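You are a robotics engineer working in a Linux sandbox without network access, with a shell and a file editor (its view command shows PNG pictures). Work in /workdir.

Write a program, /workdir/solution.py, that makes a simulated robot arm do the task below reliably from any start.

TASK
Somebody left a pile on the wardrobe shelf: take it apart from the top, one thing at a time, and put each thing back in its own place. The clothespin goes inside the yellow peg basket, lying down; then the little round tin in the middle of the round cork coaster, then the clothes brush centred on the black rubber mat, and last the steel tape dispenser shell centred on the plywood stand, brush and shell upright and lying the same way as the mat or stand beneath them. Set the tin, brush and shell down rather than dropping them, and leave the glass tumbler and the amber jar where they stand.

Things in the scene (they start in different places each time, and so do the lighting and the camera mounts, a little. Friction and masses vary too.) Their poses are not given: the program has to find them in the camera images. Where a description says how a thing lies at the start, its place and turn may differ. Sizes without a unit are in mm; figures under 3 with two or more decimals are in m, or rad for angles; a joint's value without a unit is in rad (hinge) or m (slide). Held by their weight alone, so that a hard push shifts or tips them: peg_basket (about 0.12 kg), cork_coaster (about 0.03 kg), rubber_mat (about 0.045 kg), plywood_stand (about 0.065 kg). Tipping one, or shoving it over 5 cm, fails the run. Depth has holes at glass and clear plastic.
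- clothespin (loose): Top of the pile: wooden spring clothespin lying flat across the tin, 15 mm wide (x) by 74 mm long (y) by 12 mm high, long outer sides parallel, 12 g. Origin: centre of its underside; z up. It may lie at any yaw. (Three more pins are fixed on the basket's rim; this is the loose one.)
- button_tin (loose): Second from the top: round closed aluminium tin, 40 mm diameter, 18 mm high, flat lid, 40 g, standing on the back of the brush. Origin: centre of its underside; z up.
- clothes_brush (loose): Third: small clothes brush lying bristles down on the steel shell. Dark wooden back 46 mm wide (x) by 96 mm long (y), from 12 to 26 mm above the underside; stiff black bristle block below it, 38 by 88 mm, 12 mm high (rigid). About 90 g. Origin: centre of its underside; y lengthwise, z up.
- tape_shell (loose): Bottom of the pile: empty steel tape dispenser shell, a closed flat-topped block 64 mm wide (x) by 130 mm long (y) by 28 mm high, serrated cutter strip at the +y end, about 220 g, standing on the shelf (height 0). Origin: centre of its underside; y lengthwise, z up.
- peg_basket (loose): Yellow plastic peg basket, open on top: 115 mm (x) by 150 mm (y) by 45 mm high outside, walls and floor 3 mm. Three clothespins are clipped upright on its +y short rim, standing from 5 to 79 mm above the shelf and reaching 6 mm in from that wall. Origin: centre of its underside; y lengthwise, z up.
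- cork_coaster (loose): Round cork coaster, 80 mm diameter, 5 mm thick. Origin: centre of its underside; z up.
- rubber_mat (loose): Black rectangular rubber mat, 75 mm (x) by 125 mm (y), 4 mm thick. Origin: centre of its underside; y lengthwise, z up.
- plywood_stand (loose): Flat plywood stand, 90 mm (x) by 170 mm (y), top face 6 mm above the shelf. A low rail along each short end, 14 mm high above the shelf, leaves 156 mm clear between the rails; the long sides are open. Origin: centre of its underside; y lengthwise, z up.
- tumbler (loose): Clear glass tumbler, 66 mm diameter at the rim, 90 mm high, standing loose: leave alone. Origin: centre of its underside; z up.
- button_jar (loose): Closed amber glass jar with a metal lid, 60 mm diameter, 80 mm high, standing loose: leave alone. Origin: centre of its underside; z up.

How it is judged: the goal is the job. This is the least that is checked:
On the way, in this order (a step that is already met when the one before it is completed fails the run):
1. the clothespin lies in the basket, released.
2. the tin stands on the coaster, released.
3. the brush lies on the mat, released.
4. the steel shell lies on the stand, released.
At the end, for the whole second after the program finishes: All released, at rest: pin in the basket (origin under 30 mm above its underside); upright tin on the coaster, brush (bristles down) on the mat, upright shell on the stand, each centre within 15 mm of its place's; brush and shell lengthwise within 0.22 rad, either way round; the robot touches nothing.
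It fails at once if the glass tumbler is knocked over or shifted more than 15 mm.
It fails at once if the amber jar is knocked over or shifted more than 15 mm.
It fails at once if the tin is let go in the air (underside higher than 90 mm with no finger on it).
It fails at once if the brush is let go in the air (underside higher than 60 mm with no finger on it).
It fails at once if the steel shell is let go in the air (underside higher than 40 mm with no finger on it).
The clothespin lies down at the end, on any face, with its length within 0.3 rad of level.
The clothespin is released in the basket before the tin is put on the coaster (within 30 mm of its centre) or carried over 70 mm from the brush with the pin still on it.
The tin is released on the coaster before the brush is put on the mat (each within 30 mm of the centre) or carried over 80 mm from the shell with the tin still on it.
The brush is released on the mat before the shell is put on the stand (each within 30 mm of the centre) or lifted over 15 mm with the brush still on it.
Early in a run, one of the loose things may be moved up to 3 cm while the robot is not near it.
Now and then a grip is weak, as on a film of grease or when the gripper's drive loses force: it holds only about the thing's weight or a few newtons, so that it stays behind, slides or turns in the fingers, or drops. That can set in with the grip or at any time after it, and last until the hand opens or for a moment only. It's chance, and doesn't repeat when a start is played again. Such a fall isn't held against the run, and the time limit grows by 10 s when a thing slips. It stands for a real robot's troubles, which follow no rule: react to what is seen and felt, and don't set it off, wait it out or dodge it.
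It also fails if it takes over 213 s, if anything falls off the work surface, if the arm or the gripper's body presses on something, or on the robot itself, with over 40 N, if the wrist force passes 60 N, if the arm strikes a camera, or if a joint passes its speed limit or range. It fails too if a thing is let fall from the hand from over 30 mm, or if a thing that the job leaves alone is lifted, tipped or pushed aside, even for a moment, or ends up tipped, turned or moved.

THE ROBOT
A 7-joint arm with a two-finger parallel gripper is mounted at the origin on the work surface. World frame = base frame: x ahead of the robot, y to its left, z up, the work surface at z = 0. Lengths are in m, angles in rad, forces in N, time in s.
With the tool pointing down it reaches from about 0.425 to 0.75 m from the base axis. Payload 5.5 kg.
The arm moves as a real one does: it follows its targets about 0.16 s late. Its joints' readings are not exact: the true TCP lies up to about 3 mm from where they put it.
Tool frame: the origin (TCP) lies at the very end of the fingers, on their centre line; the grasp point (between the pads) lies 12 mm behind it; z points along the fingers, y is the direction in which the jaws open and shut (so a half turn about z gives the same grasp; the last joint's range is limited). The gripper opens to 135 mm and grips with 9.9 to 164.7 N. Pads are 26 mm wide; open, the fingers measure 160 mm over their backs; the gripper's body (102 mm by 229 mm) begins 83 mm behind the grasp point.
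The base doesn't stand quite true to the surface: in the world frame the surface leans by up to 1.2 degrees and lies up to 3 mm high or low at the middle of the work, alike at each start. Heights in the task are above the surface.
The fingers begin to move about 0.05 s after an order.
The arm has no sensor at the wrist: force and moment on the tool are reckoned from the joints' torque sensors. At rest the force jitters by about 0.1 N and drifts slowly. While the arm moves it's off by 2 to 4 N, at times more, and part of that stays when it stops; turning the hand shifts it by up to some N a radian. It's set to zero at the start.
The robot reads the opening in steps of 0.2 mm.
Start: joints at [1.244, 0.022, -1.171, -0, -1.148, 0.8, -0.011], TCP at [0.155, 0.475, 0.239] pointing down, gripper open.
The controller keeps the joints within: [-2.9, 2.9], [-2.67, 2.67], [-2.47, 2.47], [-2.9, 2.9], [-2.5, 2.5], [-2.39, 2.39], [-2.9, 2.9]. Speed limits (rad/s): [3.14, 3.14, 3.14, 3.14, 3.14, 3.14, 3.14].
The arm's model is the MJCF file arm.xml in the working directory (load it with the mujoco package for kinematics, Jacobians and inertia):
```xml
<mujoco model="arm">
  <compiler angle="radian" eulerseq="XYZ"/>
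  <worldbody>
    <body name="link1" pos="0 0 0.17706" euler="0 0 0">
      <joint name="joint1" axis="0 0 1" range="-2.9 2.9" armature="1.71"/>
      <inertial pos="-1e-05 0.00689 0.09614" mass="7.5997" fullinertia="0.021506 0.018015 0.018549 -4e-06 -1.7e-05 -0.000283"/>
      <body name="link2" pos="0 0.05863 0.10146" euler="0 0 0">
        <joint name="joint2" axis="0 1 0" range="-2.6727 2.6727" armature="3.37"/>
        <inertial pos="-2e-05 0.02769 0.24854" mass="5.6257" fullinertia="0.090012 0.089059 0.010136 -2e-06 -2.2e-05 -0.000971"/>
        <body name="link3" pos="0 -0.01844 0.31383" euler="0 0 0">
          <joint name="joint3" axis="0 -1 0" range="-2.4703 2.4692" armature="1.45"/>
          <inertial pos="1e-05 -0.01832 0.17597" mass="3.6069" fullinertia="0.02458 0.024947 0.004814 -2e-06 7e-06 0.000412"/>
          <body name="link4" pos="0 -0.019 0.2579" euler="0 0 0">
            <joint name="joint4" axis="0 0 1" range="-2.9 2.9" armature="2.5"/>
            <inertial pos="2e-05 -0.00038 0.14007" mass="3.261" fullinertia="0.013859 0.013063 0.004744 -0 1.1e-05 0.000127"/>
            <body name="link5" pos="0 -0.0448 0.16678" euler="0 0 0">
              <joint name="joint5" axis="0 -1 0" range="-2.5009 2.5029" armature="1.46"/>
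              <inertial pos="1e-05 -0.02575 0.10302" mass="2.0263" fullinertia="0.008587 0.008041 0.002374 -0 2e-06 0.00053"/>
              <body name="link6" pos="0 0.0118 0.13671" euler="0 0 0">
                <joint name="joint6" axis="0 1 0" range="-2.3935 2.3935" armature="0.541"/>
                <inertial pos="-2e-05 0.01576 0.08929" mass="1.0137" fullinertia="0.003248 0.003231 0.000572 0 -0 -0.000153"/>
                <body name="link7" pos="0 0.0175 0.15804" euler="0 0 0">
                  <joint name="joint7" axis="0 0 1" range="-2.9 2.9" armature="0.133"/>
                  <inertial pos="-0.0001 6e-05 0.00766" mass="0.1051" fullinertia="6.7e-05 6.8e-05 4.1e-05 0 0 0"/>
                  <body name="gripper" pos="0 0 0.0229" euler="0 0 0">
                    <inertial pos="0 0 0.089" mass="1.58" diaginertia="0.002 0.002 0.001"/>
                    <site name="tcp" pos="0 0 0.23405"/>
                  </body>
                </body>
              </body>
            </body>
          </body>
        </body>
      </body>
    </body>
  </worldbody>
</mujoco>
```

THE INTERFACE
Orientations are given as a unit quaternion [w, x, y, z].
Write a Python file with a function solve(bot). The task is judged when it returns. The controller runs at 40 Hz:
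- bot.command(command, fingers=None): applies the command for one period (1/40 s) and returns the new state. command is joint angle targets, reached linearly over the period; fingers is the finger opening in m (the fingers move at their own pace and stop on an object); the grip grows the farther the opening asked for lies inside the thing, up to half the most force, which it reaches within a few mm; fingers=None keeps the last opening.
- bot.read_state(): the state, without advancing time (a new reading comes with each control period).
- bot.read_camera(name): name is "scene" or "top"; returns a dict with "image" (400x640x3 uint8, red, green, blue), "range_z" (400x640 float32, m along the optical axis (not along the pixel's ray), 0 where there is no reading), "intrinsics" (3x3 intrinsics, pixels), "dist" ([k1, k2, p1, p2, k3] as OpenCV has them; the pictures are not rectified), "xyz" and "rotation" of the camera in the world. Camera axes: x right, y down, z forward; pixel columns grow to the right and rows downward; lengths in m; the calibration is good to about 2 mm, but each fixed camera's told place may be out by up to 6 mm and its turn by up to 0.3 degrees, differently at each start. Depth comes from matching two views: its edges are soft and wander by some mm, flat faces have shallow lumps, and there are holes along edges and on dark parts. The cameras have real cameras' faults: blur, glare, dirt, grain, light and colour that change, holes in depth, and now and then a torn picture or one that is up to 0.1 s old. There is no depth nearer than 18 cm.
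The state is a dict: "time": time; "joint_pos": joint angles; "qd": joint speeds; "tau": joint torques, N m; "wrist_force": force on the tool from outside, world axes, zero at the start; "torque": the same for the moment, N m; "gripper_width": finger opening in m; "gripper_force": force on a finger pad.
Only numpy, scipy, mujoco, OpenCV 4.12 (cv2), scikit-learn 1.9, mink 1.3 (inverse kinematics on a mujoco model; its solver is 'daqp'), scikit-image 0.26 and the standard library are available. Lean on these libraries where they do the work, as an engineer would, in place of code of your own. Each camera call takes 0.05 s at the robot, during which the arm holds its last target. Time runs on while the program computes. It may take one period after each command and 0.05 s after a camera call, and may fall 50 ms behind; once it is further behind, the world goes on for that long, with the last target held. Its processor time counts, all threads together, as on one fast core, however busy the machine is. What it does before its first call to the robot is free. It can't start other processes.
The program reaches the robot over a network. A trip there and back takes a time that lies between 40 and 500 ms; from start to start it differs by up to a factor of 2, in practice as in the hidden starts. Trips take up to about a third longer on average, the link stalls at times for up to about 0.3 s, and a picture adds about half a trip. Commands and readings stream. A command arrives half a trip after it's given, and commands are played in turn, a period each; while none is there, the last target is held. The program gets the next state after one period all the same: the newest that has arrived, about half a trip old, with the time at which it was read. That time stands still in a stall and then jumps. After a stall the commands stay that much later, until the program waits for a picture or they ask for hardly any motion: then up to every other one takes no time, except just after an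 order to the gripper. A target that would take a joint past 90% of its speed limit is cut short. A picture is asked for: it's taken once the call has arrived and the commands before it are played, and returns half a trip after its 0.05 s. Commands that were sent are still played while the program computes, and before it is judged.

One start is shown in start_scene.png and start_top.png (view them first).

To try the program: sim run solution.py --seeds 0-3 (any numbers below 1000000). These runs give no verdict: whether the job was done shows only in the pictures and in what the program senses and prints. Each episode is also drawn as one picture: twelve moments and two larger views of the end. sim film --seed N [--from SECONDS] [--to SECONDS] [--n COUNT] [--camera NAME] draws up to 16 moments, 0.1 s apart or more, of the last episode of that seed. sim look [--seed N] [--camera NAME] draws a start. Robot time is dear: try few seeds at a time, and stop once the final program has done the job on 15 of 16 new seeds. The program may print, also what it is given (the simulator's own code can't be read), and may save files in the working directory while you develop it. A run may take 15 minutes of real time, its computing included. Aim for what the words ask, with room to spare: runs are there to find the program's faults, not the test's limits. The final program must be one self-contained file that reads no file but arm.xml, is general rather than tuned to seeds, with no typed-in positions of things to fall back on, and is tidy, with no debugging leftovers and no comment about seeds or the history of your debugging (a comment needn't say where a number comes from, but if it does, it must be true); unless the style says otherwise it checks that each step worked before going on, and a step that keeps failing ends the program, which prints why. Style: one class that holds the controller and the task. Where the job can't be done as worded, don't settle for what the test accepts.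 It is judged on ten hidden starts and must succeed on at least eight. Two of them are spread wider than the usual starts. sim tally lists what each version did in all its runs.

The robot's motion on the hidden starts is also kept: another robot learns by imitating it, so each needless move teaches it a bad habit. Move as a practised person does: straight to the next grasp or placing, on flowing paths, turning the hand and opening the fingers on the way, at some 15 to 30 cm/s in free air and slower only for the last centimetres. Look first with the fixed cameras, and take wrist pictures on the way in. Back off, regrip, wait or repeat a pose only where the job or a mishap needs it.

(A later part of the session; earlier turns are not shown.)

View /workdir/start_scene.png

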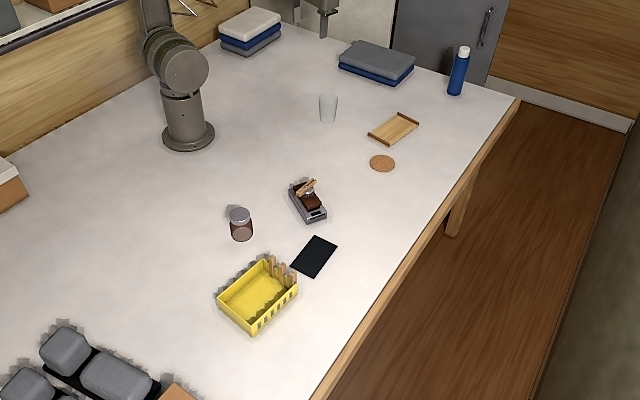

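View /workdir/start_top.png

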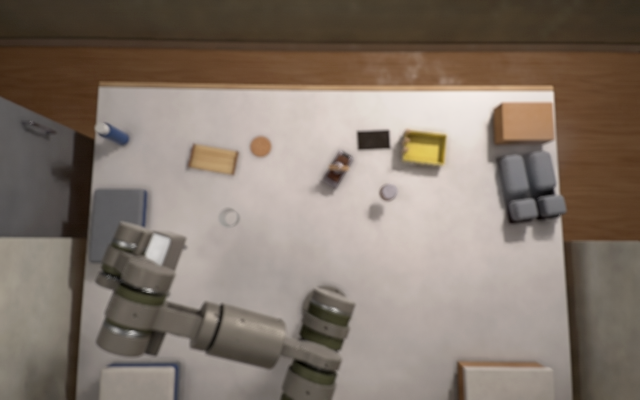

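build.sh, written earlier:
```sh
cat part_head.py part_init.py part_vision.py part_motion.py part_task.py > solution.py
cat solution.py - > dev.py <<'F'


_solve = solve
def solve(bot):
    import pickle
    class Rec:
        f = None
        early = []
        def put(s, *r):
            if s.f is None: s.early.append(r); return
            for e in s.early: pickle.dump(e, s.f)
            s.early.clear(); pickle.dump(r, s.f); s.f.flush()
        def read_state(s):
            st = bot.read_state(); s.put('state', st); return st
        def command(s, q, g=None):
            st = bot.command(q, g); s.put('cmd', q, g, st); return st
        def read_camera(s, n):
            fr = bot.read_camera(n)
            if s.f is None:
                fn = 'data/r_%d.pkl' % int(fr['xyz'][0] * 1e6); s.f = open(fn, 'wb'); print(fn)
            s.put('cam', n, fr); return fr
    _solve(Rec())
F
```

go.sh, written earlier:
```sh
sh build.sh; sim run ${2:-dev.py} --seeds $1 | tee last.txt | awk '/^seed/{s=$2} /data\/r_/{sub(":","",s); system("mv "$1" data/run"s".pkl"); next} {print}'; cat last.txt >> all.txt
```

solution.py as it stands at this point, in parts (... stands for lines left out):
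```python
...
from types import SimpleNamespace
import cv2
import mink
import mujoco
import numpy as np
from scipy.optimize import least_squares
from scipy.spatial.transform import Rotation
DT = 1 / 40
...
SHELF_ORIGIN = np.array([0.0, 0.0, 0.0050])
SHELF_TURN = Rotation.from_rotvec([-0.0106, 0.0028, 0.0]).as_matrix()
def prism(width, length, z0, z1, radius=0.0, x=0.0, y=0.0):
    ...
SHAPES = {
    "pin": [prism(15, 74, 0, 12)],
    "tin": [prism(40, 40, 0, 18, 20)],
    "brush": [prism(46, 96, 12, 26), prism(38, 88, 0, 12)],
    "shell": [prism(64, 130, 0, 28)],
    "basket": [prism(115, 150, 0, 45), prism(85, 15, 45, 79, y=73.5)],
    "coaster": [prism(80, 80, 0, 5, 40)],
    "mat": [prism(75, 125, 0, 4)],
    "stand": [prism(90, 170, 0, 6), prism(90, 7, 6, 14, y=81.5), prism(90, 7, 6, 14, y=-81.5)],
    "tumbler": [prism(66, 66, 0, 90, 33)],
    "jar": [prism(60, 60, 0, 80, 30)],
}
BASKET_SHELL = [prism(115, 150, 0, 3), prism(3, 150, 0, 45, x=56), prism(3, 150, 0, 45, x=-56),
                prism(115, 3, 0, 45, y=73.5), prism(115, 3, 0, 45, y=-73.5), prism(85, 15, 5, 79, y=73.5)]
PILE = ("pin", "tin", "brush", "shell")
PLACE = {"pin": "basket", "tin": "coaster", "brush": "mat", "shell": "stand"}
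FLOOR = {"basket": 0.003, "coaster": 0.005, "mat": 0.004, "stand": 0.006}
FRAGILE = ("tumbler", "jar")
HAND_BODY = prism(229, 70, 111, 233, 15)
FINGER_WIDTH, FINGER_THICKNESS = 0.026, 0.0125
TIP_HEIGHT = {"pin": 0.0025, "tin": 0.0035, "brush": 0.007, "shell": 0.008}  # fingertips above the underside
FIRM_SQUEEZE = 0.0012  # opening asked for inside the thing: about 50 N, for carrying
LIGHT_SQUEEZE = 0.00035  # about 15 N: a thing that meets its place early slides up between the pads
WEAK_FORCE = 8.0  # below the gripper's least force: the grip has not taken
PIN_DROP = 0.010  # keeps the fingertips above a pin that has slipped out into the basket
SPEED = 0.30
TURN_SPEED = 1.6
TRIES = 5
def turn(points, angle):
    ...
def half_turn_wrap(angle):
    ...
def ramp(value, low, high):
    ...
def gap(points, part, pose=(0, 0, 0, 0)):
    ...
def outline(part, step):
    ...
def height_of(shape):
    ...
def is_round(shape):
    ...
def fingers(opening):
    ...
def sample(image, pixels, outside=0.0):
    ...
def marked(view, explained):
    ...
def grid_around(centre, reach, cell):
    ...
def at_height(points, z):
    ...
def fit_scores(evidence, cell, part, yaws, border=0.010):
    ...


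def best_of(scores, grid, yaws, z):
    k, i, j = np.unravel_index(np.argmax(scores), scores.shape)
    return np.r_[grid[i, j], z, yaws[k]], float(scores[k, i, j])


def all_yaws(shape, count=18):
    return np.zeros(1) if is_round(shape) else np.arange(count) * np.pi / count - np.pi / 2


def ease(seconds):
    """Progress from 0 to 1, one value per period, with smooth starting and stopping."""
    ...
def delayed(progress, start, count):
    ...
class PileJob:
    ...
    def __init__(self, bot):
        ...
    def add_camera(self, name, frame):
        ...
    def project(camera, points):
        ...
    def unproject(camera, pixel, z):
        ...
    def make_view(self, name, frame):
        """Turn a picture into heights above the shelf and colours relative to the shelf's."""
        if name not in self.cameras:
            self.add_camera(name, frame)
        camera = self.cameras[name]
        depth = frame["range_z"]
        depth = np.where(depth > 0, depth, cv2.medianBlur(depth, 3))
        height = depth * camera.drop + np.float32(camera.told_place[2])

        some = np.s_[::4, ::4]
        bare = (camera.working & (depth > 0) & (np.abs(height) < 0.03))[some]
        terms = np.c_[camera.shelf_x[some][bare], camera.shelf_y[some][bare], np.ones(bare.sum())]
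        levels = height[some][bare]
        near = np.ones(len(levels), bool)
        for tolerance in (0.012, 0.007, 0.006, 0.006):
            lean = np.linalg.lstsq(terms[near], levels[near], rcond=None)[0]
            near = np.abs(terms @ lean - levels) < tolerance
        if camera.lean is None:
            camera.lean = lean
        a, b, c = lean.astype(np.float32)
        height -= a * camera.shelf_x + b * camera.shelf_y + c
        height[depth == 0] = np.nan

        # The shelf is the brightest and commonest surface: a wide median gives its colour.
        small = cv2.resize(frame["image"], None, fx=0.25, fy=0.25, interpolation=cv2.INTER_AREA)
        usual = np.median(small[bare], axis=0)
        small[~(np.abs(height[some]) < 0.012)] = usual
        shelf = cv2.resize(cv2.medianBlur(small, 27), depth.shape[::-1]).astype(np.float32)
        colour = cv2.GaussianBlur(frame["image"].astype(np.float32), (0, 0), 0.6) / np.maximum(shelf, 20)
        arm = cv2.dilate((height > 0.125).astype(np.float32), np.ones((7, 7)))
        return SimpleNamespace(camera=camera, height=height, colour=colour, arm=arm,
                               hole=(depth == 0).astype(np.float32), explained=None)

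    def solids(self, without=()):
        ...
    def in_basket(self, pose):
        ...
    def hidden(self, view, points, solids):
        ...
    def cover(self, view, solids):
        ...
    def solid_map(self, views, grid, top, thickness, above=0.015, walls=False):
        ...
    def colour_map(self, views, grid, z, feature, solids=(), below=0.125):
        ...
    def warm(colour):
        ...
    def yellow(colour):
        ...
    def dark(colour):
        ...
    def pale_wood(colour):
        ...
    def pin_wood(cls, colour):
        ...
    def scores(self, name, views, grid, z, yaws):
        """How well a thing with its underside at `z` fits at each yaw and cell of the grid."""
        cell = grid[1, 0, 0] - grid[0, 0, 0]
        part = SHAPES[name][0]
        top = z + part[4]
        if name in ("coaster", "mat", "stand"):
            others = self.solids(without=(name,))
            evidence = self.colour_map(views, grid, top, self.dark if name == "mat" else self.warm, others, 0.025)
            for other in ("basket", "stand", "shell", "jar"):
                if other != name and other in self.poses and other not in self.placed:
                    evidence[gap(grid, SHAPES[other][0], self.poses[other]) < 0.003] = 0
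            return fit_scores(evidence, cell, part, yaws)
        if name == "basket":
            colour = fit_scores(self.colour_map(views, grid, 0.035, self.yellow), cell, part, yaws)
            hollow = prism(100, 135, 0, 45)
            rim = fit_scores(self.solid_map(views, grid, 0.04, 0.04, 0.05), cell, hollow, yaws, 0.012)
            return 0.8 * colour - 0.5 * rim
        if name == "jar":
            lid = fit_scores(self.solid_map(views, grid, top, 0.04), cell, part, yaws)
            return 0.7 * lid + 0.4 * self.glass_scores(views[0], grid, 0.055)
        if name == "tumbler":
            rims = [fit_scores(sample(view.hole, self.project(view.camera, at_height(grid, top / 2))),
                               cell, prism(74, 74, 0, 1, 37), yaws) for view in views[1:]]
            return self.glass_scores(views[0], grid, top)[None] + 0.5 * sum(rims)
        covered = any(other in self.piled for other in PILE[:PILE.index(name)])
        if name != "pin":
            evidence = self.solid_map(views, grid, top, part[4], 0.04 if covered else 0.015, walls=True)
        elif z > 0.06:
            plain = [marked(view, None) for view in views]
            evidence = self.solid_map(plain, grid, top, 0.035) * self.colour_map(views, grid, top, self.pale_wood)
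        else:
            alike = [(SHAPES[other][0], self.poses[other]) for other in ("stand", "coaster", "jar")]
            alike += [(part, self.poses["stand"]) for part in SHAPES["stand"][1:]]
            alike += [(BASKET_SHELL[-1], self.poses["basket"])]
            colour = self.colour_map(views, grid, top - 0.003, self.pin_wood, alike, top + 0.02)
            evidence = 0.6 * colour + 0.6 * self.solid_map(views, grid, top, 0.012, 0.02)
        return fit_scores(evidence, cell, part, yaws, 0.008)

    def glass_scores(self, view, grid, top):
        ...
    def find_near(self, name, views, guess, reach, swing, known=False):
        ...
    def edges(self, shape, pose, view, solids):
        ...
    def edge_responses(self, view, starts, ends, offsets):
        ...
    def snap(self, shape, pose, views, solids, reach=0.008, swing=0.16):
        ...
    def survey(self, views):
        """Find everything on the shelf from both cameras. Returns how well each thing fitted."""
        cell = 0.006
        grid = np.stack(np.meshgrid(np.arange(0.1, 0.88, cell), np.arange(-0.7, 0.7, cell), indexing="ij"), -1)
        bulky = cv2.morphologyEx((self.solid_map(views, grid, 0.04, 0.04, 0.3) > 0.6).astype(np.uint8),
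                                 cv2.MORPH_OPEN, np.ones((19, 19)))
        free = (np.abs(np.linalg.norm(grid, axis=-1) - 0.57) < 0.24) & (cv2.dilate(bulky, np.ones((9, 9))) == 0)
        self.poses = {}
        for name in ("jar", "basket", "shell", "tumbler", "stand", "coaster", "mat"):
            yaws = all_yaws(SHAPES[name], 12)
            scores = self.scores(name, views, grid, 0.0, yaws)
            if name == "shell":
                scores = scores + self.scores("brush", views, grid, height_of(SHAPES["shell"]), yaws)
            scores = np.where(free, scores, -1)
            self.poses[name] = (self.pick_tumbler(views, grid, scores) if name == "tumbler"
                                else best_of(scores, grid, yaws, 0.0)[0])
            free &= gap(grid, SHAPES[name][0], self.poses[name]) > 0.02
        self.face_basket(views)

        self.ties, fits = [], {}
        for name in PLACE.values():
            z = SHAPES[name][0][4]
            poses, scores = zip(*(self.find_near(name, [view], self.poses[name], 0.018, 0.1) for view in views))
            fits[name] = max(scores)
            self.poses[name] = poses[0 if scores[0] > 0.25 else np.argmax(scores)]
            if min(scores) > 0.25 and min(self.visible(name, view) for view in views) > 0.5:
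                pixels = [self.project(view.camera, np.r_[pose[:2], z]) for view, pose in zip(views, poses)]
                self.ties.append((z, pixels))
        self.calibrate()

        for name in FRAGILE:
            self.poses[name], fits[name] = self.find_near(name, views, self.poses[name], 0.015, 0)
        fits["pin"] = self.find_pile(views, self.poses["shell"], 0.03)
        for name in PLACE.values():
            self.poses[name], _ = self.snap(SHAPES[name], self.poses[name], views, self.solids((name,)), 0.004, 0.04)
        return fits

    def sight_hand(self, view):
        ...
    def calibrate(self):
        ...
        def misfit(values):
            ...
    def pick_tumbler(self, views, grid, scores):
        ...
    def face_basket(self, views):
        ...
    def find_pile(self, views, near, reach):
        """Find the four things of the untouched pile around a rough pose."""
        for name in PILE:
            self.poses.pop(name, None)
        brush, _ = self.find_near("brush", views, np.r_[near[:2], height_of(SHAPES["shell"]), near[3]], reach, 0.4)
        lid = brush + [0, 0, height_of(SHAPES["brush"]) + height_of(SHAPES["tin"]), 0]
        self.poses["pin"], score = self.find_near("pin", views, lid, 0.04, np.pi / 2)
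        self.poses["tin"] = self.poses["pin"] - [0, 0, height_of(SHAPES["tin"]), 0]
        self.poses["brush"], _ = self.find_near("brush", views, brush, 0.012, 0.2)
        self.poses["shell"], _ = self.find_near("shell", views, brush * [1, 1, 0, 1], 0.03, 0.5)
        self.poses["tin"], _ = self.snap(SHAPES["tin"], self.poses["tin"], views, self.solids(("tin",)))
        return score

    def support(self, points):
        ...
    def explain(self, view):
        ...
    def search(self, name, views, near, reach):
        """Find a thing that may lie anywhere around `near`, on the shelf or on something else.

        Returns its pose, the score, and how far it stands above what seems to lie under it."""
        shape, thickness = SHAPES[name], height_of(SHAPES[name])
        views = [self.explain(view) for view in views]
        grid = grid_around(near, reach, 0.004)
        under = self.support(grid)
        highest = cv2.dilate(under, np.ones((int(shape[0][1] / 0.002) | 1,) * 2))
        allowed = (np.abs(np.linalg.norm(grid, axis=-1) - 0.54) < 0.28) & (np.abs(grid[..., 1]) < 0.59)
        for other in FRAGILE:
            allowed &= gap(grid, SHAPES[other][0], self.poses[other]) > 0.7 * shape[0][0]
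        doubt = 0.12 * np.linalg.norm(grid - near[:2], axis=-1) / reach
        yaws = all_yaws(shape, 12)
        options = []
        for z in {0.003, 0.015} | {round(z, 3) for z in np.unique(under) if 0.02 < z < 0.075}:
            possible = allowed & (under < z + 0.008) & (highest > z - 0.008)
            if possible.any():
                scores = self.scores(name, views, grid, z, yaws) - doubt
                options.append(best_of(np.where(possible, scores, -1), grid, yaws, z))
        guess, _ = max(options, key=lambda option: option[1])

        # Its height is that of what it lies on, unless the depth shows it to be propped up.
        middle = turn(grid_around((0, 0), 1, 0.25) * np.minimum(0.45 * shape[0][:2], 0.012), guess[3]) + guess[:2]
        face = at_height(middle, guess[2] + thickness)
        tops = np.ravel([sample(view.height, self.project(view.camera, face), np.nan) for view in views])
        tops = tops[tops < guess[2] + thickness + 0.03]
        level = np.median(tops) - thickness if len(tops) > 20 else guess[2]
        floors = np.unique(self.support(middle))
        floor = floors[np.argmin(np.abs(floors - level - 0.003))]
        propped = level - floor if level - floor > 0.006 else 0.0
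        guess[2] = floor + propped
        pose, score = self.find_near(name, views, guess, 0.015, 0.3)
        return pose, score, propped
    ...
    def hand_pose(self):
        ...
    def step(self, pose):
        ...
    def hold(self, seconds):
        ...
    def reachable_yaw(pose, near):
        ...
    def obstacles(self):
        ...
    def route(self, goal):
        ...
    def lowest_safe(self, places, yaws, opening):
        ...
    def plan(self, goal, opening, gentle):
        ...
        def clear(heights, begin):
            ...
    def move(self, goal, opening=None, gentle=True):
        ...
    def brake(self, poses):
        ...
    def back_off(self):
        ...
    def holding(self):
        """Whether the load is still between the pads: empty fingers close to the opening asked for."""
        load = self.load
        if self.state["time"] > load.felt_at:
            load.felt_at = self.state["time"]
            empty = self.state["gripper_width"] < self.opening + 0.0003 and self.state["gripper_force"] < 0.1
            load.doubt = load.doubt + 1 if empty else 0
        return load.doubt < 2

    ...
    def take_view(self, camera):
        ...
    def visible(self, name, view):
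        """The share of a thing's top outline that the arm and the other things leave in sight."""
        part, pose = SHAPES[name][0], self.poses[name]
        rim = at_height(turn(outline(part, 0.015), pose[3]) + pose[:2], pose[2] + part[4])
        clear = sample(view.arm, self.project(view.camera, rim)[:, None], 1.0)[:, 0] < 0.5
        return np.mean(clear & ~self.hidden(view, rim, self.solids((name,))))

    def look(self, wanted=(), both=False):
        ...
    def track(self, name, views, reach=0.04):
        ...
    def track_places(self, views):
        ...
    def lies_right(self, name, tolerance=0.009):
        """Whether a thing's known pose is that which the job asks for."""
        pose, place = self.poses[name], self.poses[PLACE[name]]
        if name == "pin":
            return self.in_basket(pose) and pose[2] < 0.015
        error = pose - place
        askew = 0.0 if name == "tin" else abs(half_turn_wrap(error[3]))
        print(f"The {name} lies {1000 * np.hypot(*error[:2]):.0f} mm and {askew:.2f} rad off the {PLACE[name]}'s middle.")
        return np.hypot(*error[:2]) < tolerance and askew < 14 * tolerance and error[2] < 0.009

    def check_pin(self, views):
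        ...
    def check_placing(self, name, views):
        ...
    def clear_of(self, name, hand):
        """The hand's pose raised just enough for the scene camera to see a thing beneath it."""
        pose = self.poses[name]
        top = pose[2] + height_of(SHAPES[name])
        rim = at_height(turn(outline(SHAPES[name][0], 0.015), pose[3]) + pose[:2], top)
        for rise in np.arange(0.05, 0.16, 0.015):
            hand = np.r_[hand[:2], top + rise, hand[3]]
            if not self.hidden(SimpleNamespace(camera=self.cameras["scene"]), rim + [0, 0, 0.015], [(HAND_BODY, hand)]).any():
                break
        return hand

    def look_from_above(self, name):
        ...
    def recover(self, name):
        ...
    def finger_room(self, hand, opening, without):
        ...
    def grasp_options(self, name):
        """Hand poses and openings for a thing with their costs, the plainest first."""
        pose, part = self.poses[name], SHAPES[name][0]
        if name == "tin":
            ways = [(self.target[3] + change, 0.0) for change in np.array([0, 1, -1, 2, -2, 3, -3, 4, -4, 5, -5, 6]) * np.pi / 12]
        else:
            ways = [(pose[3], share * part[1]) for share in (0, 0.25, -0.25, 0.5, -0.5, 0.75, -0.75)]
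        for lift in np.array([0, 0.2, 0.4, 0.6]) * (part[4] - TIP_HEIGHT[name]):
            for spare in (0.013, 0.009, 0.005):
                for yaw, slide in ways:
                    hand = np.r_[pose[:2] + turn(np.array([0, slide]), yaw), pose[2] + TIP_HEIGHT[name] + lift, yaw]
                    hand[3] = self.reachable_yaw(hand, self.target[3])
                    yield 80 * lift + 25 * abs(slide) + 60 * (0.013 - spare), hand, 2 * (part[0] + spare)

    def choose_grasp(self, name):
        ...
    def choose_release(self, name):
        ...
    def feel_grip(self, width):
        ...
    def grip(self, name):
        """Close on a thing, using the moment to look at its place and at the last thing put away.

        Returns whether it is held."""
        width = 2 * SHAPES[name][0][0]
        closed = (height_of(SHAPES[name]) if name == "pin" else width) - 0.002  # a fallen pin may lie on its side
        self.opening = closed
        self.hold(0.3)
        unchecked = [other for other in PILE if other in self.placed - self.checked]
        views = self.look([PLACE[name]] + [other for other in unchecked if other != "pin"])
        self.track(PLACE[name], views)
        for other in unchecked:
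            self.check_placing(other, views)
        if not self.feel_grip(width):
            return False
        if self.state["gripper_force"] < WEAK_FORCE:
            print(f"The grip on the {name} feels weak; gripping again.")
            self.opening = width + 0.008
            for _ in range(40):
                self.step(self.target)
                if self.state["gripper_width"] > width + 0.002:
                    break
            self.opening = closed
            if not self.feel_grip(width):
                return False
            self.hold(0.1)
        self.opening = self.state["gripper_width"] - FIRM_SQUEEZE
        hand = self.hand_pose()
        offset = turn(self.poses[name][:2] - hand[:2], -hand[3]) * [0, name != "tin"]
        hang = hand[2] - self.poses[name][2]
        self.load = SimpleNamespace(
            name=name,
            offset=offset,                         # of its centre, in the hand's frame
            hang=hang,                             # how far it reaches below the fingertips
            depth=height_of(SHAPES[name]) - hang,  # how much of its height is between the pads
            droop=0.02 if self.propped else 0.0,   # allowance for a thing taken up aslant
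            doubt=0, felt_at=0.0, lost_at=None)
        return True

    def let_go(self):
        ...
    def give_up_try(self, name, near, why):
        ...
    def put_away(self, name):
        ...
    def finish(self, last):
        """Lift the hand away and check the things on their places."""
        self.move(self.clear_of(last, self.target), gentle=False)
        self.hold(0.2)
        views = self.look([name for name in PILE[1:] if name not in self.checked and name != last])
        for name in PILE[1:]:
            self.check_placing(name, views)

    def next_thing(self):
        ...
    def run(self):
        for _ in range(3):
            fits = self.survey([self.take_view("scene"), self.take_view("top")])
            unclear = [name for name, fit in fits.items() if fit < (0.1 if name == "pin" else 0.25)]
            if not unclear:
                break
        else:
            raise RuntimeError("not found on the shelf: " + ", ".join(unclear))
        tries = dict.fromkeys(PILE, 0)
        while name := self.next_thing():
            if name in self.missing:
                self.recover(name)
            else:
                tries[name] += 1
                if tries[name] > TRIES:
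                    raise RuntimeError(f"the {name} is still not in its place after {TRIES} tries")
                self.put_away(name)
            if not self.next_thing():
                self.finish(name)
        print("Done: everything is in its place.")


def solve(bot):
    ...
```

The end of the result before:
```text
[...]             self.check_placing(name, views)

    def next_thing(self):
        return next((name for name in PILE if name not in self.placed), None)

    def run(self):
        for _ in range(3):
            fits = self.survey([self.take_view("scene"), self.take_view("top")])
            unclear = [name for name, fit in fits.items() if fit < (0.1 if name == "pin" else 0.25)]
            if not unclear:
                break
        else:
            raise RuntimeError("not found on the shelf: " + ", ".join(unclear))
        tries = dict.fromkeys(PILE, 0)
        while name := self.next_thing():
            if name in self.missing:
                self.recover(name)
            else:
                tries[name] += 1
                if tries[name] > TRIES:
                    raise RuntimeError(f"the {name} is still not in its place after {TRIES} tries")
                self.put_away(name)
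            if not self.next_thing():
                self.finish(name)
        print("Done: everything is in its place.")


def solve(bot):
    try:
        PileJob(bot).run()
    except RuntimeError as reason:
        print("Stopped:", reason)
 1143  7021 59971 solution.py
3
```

```bash
cd /workdir; python - <<'E'
def rep(s,a,b,n=1):
    assert s.count(a)>=1,a
    return s.replace(a,b)
s=open('part_task.py').read()
s=rep(s,'''        self.move(self.clear_of(last, self.target), gentle=False)
        self.hold(0.2)
''','''        raised = self.clear_of(last, self.target)
        if raised[2] > self.target[2]:
            self.move(raised, gentle=False)
            self.hold(0.2)
''')
s=rep(s,'''        for rise in np.arange(0.05''','''        view = SimpleNamespace(camera=self.cameras["scene"])
        for rise in np.arange(0.05''')
s=rep(s,'''self.hidden(SimpleNamespace(camera=self.cameras["scene"]), rim''','self.hidden(view, rim')
s=rep(s,'''        print(f"The {name} lies {1000 * np.hypot(*error[:2]):.0f} mm and {askew:.2f} rad off the {PLACE[name]}'s middle.")
        return np.hypot(*error[:2]) < tolerance''','''        distance = np.hypot(*error[:2])
        print(f"The {name} lies {1000 * distance:.0f} mm and {askew:.2f} rad off the {PLACE[name]}.")
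        return distance < tolerance''')
s=rep(s,'''            ways = [(self.target[3] + change, 0.0) for change in np.array([0, 1, -1, 2, -2, 3, -3, 4, -4, 5, -5, 6]) * np.pi / 12]''','''            ways = [(self.target[3] + k * np.pi / 12, 0.0) for k in sorted(range(-5, 7), key=abs)]''')
s=rep(s,'''        for name in PILE[1:]:
            self.check_placing(name, views)
''','''        for name in PILE:
            if name != "pin" or name not in self.checked:
                self.check_placing(name, views)
''')
s=rep(s,'''        print("Done: everything is in its place.")''','''        unseen = [name for name in PILE if name not in self.checked]
        print("Done." + "".join(f" The {name} was released on its place but stayed out of sight." for name in unseen))''')
s=rep(s,"doubt=0, felt_at","doubt=0.0, felt_at")
open('part_task.py','w').write(s)
s=open('part_motion.py').read()
a=s.index('        """Whether the load is still')
s=s[:a]+'''        """Whether the load is still between the pads. Empty pads feel nothing, and usually close further."""
        load = self.load
        if self.state["time"] > load.felt_at:
            load.felt_at = self.state["time"]
            closed = self.state["gripper_width"] < self.opening + 0.0003
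            if self.state["gripper_force"] < (0.1 if closed else 0.01):
                load.doubt += 0.5 if closed else 0.125
            else:
                load.doubt = 0.0
        return load.doubt < 1

'''
open('part_motion.py','w').write(s)
s=open('part_head.py').read()
s=rep(s,"def all_yaws(shape, count=18):","def all_yaws(shape, count=12):")
s=rep(s,"BASKET_SHELL = [","# The basket as floor, walls and fixed pins, for reaching into it.\nBASKET_SHELL = [")
s=s.replace("BASKET_SHELL","BASKET_PARTS")
open('part_head.py','w').write(s)
E
sed -i 's/BASKET_SHELL/BASKET_PARTS/; s/all_yaws(SHAPES\[name\], 12)/all_yaws(SHAPES[name])/; s/all_yaws(shape, 12)/all_yaws(shape)/; s/The shelf is the brightest and commonest surface/The shelf is the commonest surface/' part_*.py
sh build.sh; awk 'length>120' solution.py; OPENBLAS_NUM_THREADS=1 python rp.py 0,1,6 | grep -v "rad off"; sim run solution.py --seeds 100-107
```

```text
seed 0
The pin is seen lying in the basket.
Done.
seed 1
The pin is seen lying in the basket.
Done.
seed 6
The pin is seen lying in the basket.
Done.
seed 100: ran (32.85 s, 1.52 s of it while the program computed)
  peaks (forces smoothed over 0.04 s; joint_speed as a share of its limit): {'wrist_N': 14.31, 'joint_speed': 0.47}
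  printed:
    The pin is seen lying in the basket.
    The tin lies 3 mm and 0.00 rad off the coaster.
    The brush lies 1 mm and 0.02 rad off the mat.
    The tin lies 3 mm and 0.00 rad off the coaster.
    The brush lies 6 mm and 0.14 rad off the mat.
    The shell lies 3 mm and 0.02 rad off the stand.
    Done.
seed 101: ran (35.03 s, 1.48 s of it while the program computed)
  peaks (forces smoothed over 0.04 s; joint_speed as a share of its limit): {'wrist_N': 10.49, 'joint_speed': 0.42}
  printed:
    The pin is seen lying in the basket.
    The tin lies 1 mm and 0.00 rad off the coaster.
    The brush lies 4 mm and 0.02 rad off the mat.
    The tin lies 1 mm and 0.00 rad off the coaster.
    The brush lies 5 mm and 0.01 rad off the mat.
    The shell lies 4 mm and 0.01 rad off the stand.
    Done.
seed 102: ran (37.99 s, 1.54 s of it while the program computed)
  peaks (forces smoothed over 0.04 s; joint_speed as a share of its limit): {'wrist_N': 11.33, 'joint_speed': 0.46}
  printed:
    The pin was released in the basket.
    The tin lies 2 mm and 0.00 rad off the coaster.
    The brush lies 4 mm and 0.04 rad off the mat.
    The brush lies 5 mm and 0.04 rad off the mat.
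    The shell lies 2 mm and 0.02 rad off the stand.
    Done.
seed 103: stopped at 27.74 s: the force at the wrist passed 60 N (27.74 s, 1.42 s of it while the program computed)
  peaks (forces smoothed over 0.04 s; joint_speed as a share of its limit): {'wrist_N': 61.34, 'joint_speed': 0.44}
  printed:
    The pin is seen lying in the basket.
    The tin lies 1 mm and 0.00 rad off the coaster.
    The brush lies 16 mm and 0.27 rad off the mat.
    The brush has to be put on the mat again.
seed 104: ran (35.83 s, 1.62 s of it while the program computed)
  peaks (forces smoothed over 0.04 s; joint_speed as a share of its limit): {'wrist_N': 4.32, 'joint_speed': 0.4}
  printed:
    The pin is seen lying in the basket.
    The tin lies 3 mm and 0.00 rad off the coaster.
    The brush lies 9 mm and 0.05 rad off the mat.
    The tin lies 3 mm and 0.00 rad off the coaster.
    The brush lies 9 mm and 0.03 rad off the mat.
    The shell lies 2 mm and 0.04 rad off the stand.
    Done.
seed 105: ran (31.7 s, 1.56 s of it while the program computed)
  peaks (forces smoothed over 0.04 s; joint_speed as a share of its limit): {'wrist_N': 9.78, 'joint_speed': 0.24}
  printed:
    The pin is seen lying in the basket.
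    The tin lies 3 mm and 0.00 rad off the coaster.
    The brush lies 7 mm and 0.03 rad off the mat.
    The tin lies 4 mm and 0.00 rad off the coaster.
    The brush lies 7 mm and 0.03 rad off the mat.
    The shell lies 4 mm and 0.01 rad off the stand.
    Done.
seed 106: ran (38.98 s, 1.62 s of it while the program computed)
  peaks (forces smoothed over 0.04 s; joint_speed as a share of its limit): {'wrist_N': 12.15, 'joint_speed': 0.28}
  printed:
    The pin is seen lying in the basket.
    The grip on the tin feels weak; gripping again.
    The tin lies 3 mm and 0.00 rad off the coaster.
    The brush lies 6 mm and 0.01 rad off the mat.
    The shell lies 3 mm and 0.01 rad off the stand.
    Done.
seed 107: ran (47.48 s, 1.91 s of it while the program computed)
  peaks (forces smoothed over 0.04 s; joint_speed as a share of its limit): {'wrist_N': 15.36, 'joint_speed': 0.28}
  printed:
    The pin is seen lying in the basket.
    The tin lies 2 mm and 0.00 rad off the coaster.
    The brush lies 4 mm and 0.03 rad off the mat.
    The shell slipped out of the fingers; looking for it again.
    The shell lies 425 mm and 0.74 rad off the stand.
    The tin lies 2 mm and 0.00 rad off the coaster.
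    The brush lies 5 mm and 0.03 rad off the mat.
    The shell lies 5 mm and 0.02 rad off the stand.
    Done.
seed 100 drawn, picture: /workdir/pics/film_47_100.png
seed 101 drawn, picture: /workdir/pics/film_47_101.png
seed 102 drawn, picture: /workdir/pics/film_47_102.png
seed 103 drawn, picture: /workdir/pics/film_47_103.png
seed 104 drawn, picture: /workdir/pics/film_47_104.png
seed 105 drawn, picture: /workdir/pics/film_47_105.png
seed 106 drawn, picture: /workdir/pics/film_47_106.png
seed 107 drawn, picture: /workdir/pics/film_47_107.png
8 run
```

```bash
cd /workdir; cp pics/film_47_103.png pics/fail103.png; sh go.sh 103-105; OPENBLAS_NUM_THREADS=1 python rp.py 103,104,105 brush >/dev/null
```

View /workdir/pics/fail103.png

View /workdir/pics/z.png

```text
seed 103: stopped at 28.67 s: the force at the wrist passed 60 N (28.67 s, 1.43 s of it while the program computed)
  peaks (forces smoothed over 0.04 s; joint_speed as a share of its limit): {'wrist_N': 61.61, 'joint_speed': 0.44}
  printed:
    The grip on the pin feels weak; gripping again.
    The pin is seen lying in the basket.
    The tin lies 1 mm and 0.00 rad off the coaster.
    The brush lies 15 mm and 0.27 rad off the mat.
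    The brush has to be put on the mat again.
seed 104: ran (47.42 s, 1.83 s of it while the program computed)
  peaks (forces smoothed over 0.04 s; joint_speed as a share of its limit): {'wrist_N': 5.87, 'joint_speed': 0.4}
  printed:
    The pin is seen lying in the basket.
    The tin lies 4 mm and 0.00 rad off the coaster.
    The brush lies 10 mm and 0.07 rad off the mat.
    The brush has to be put on the mat again.
    The brush lies 1 mm and 0.02 rad off the mat.
    The tin lies 4 mm and 0.00 rad off the coaster.
    The brush lies 1 mm and 0.02 rad off the mat.
    The shell lies 3 mm and 0.03 rad off the stand.
    Done.
seed 105: ran (31.92 s, 1.5 s of it while the program computed)
  peaks (forces smoothed over 0.04 s; joint_speed as a share of its limit): {'wrist_N': 9.79, 'joint_speed': 0.25}
  printed:
    The pin is seen lying in the basket.
    The tin lies 3 mm and 0.00 rad off the coaster.
    The brush lies 3 mm and 0.05 rad off the mat.
    The tin lies 4 mm and 0.00 rad off the coaster.
    The brush lies 5 mm and 0.04 rad off the mat.
    The shell lies 4 mm and 0.00 rad off the stand.
    Done.
seed 103 drawn, picture: /workdir/pics/film_50_103.png
seed 104 drawn, picture: /workdir/pics/film_50_104.png
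seed 105 drawn, picture: /workdir/pics/film_50_105.png
3 run
```

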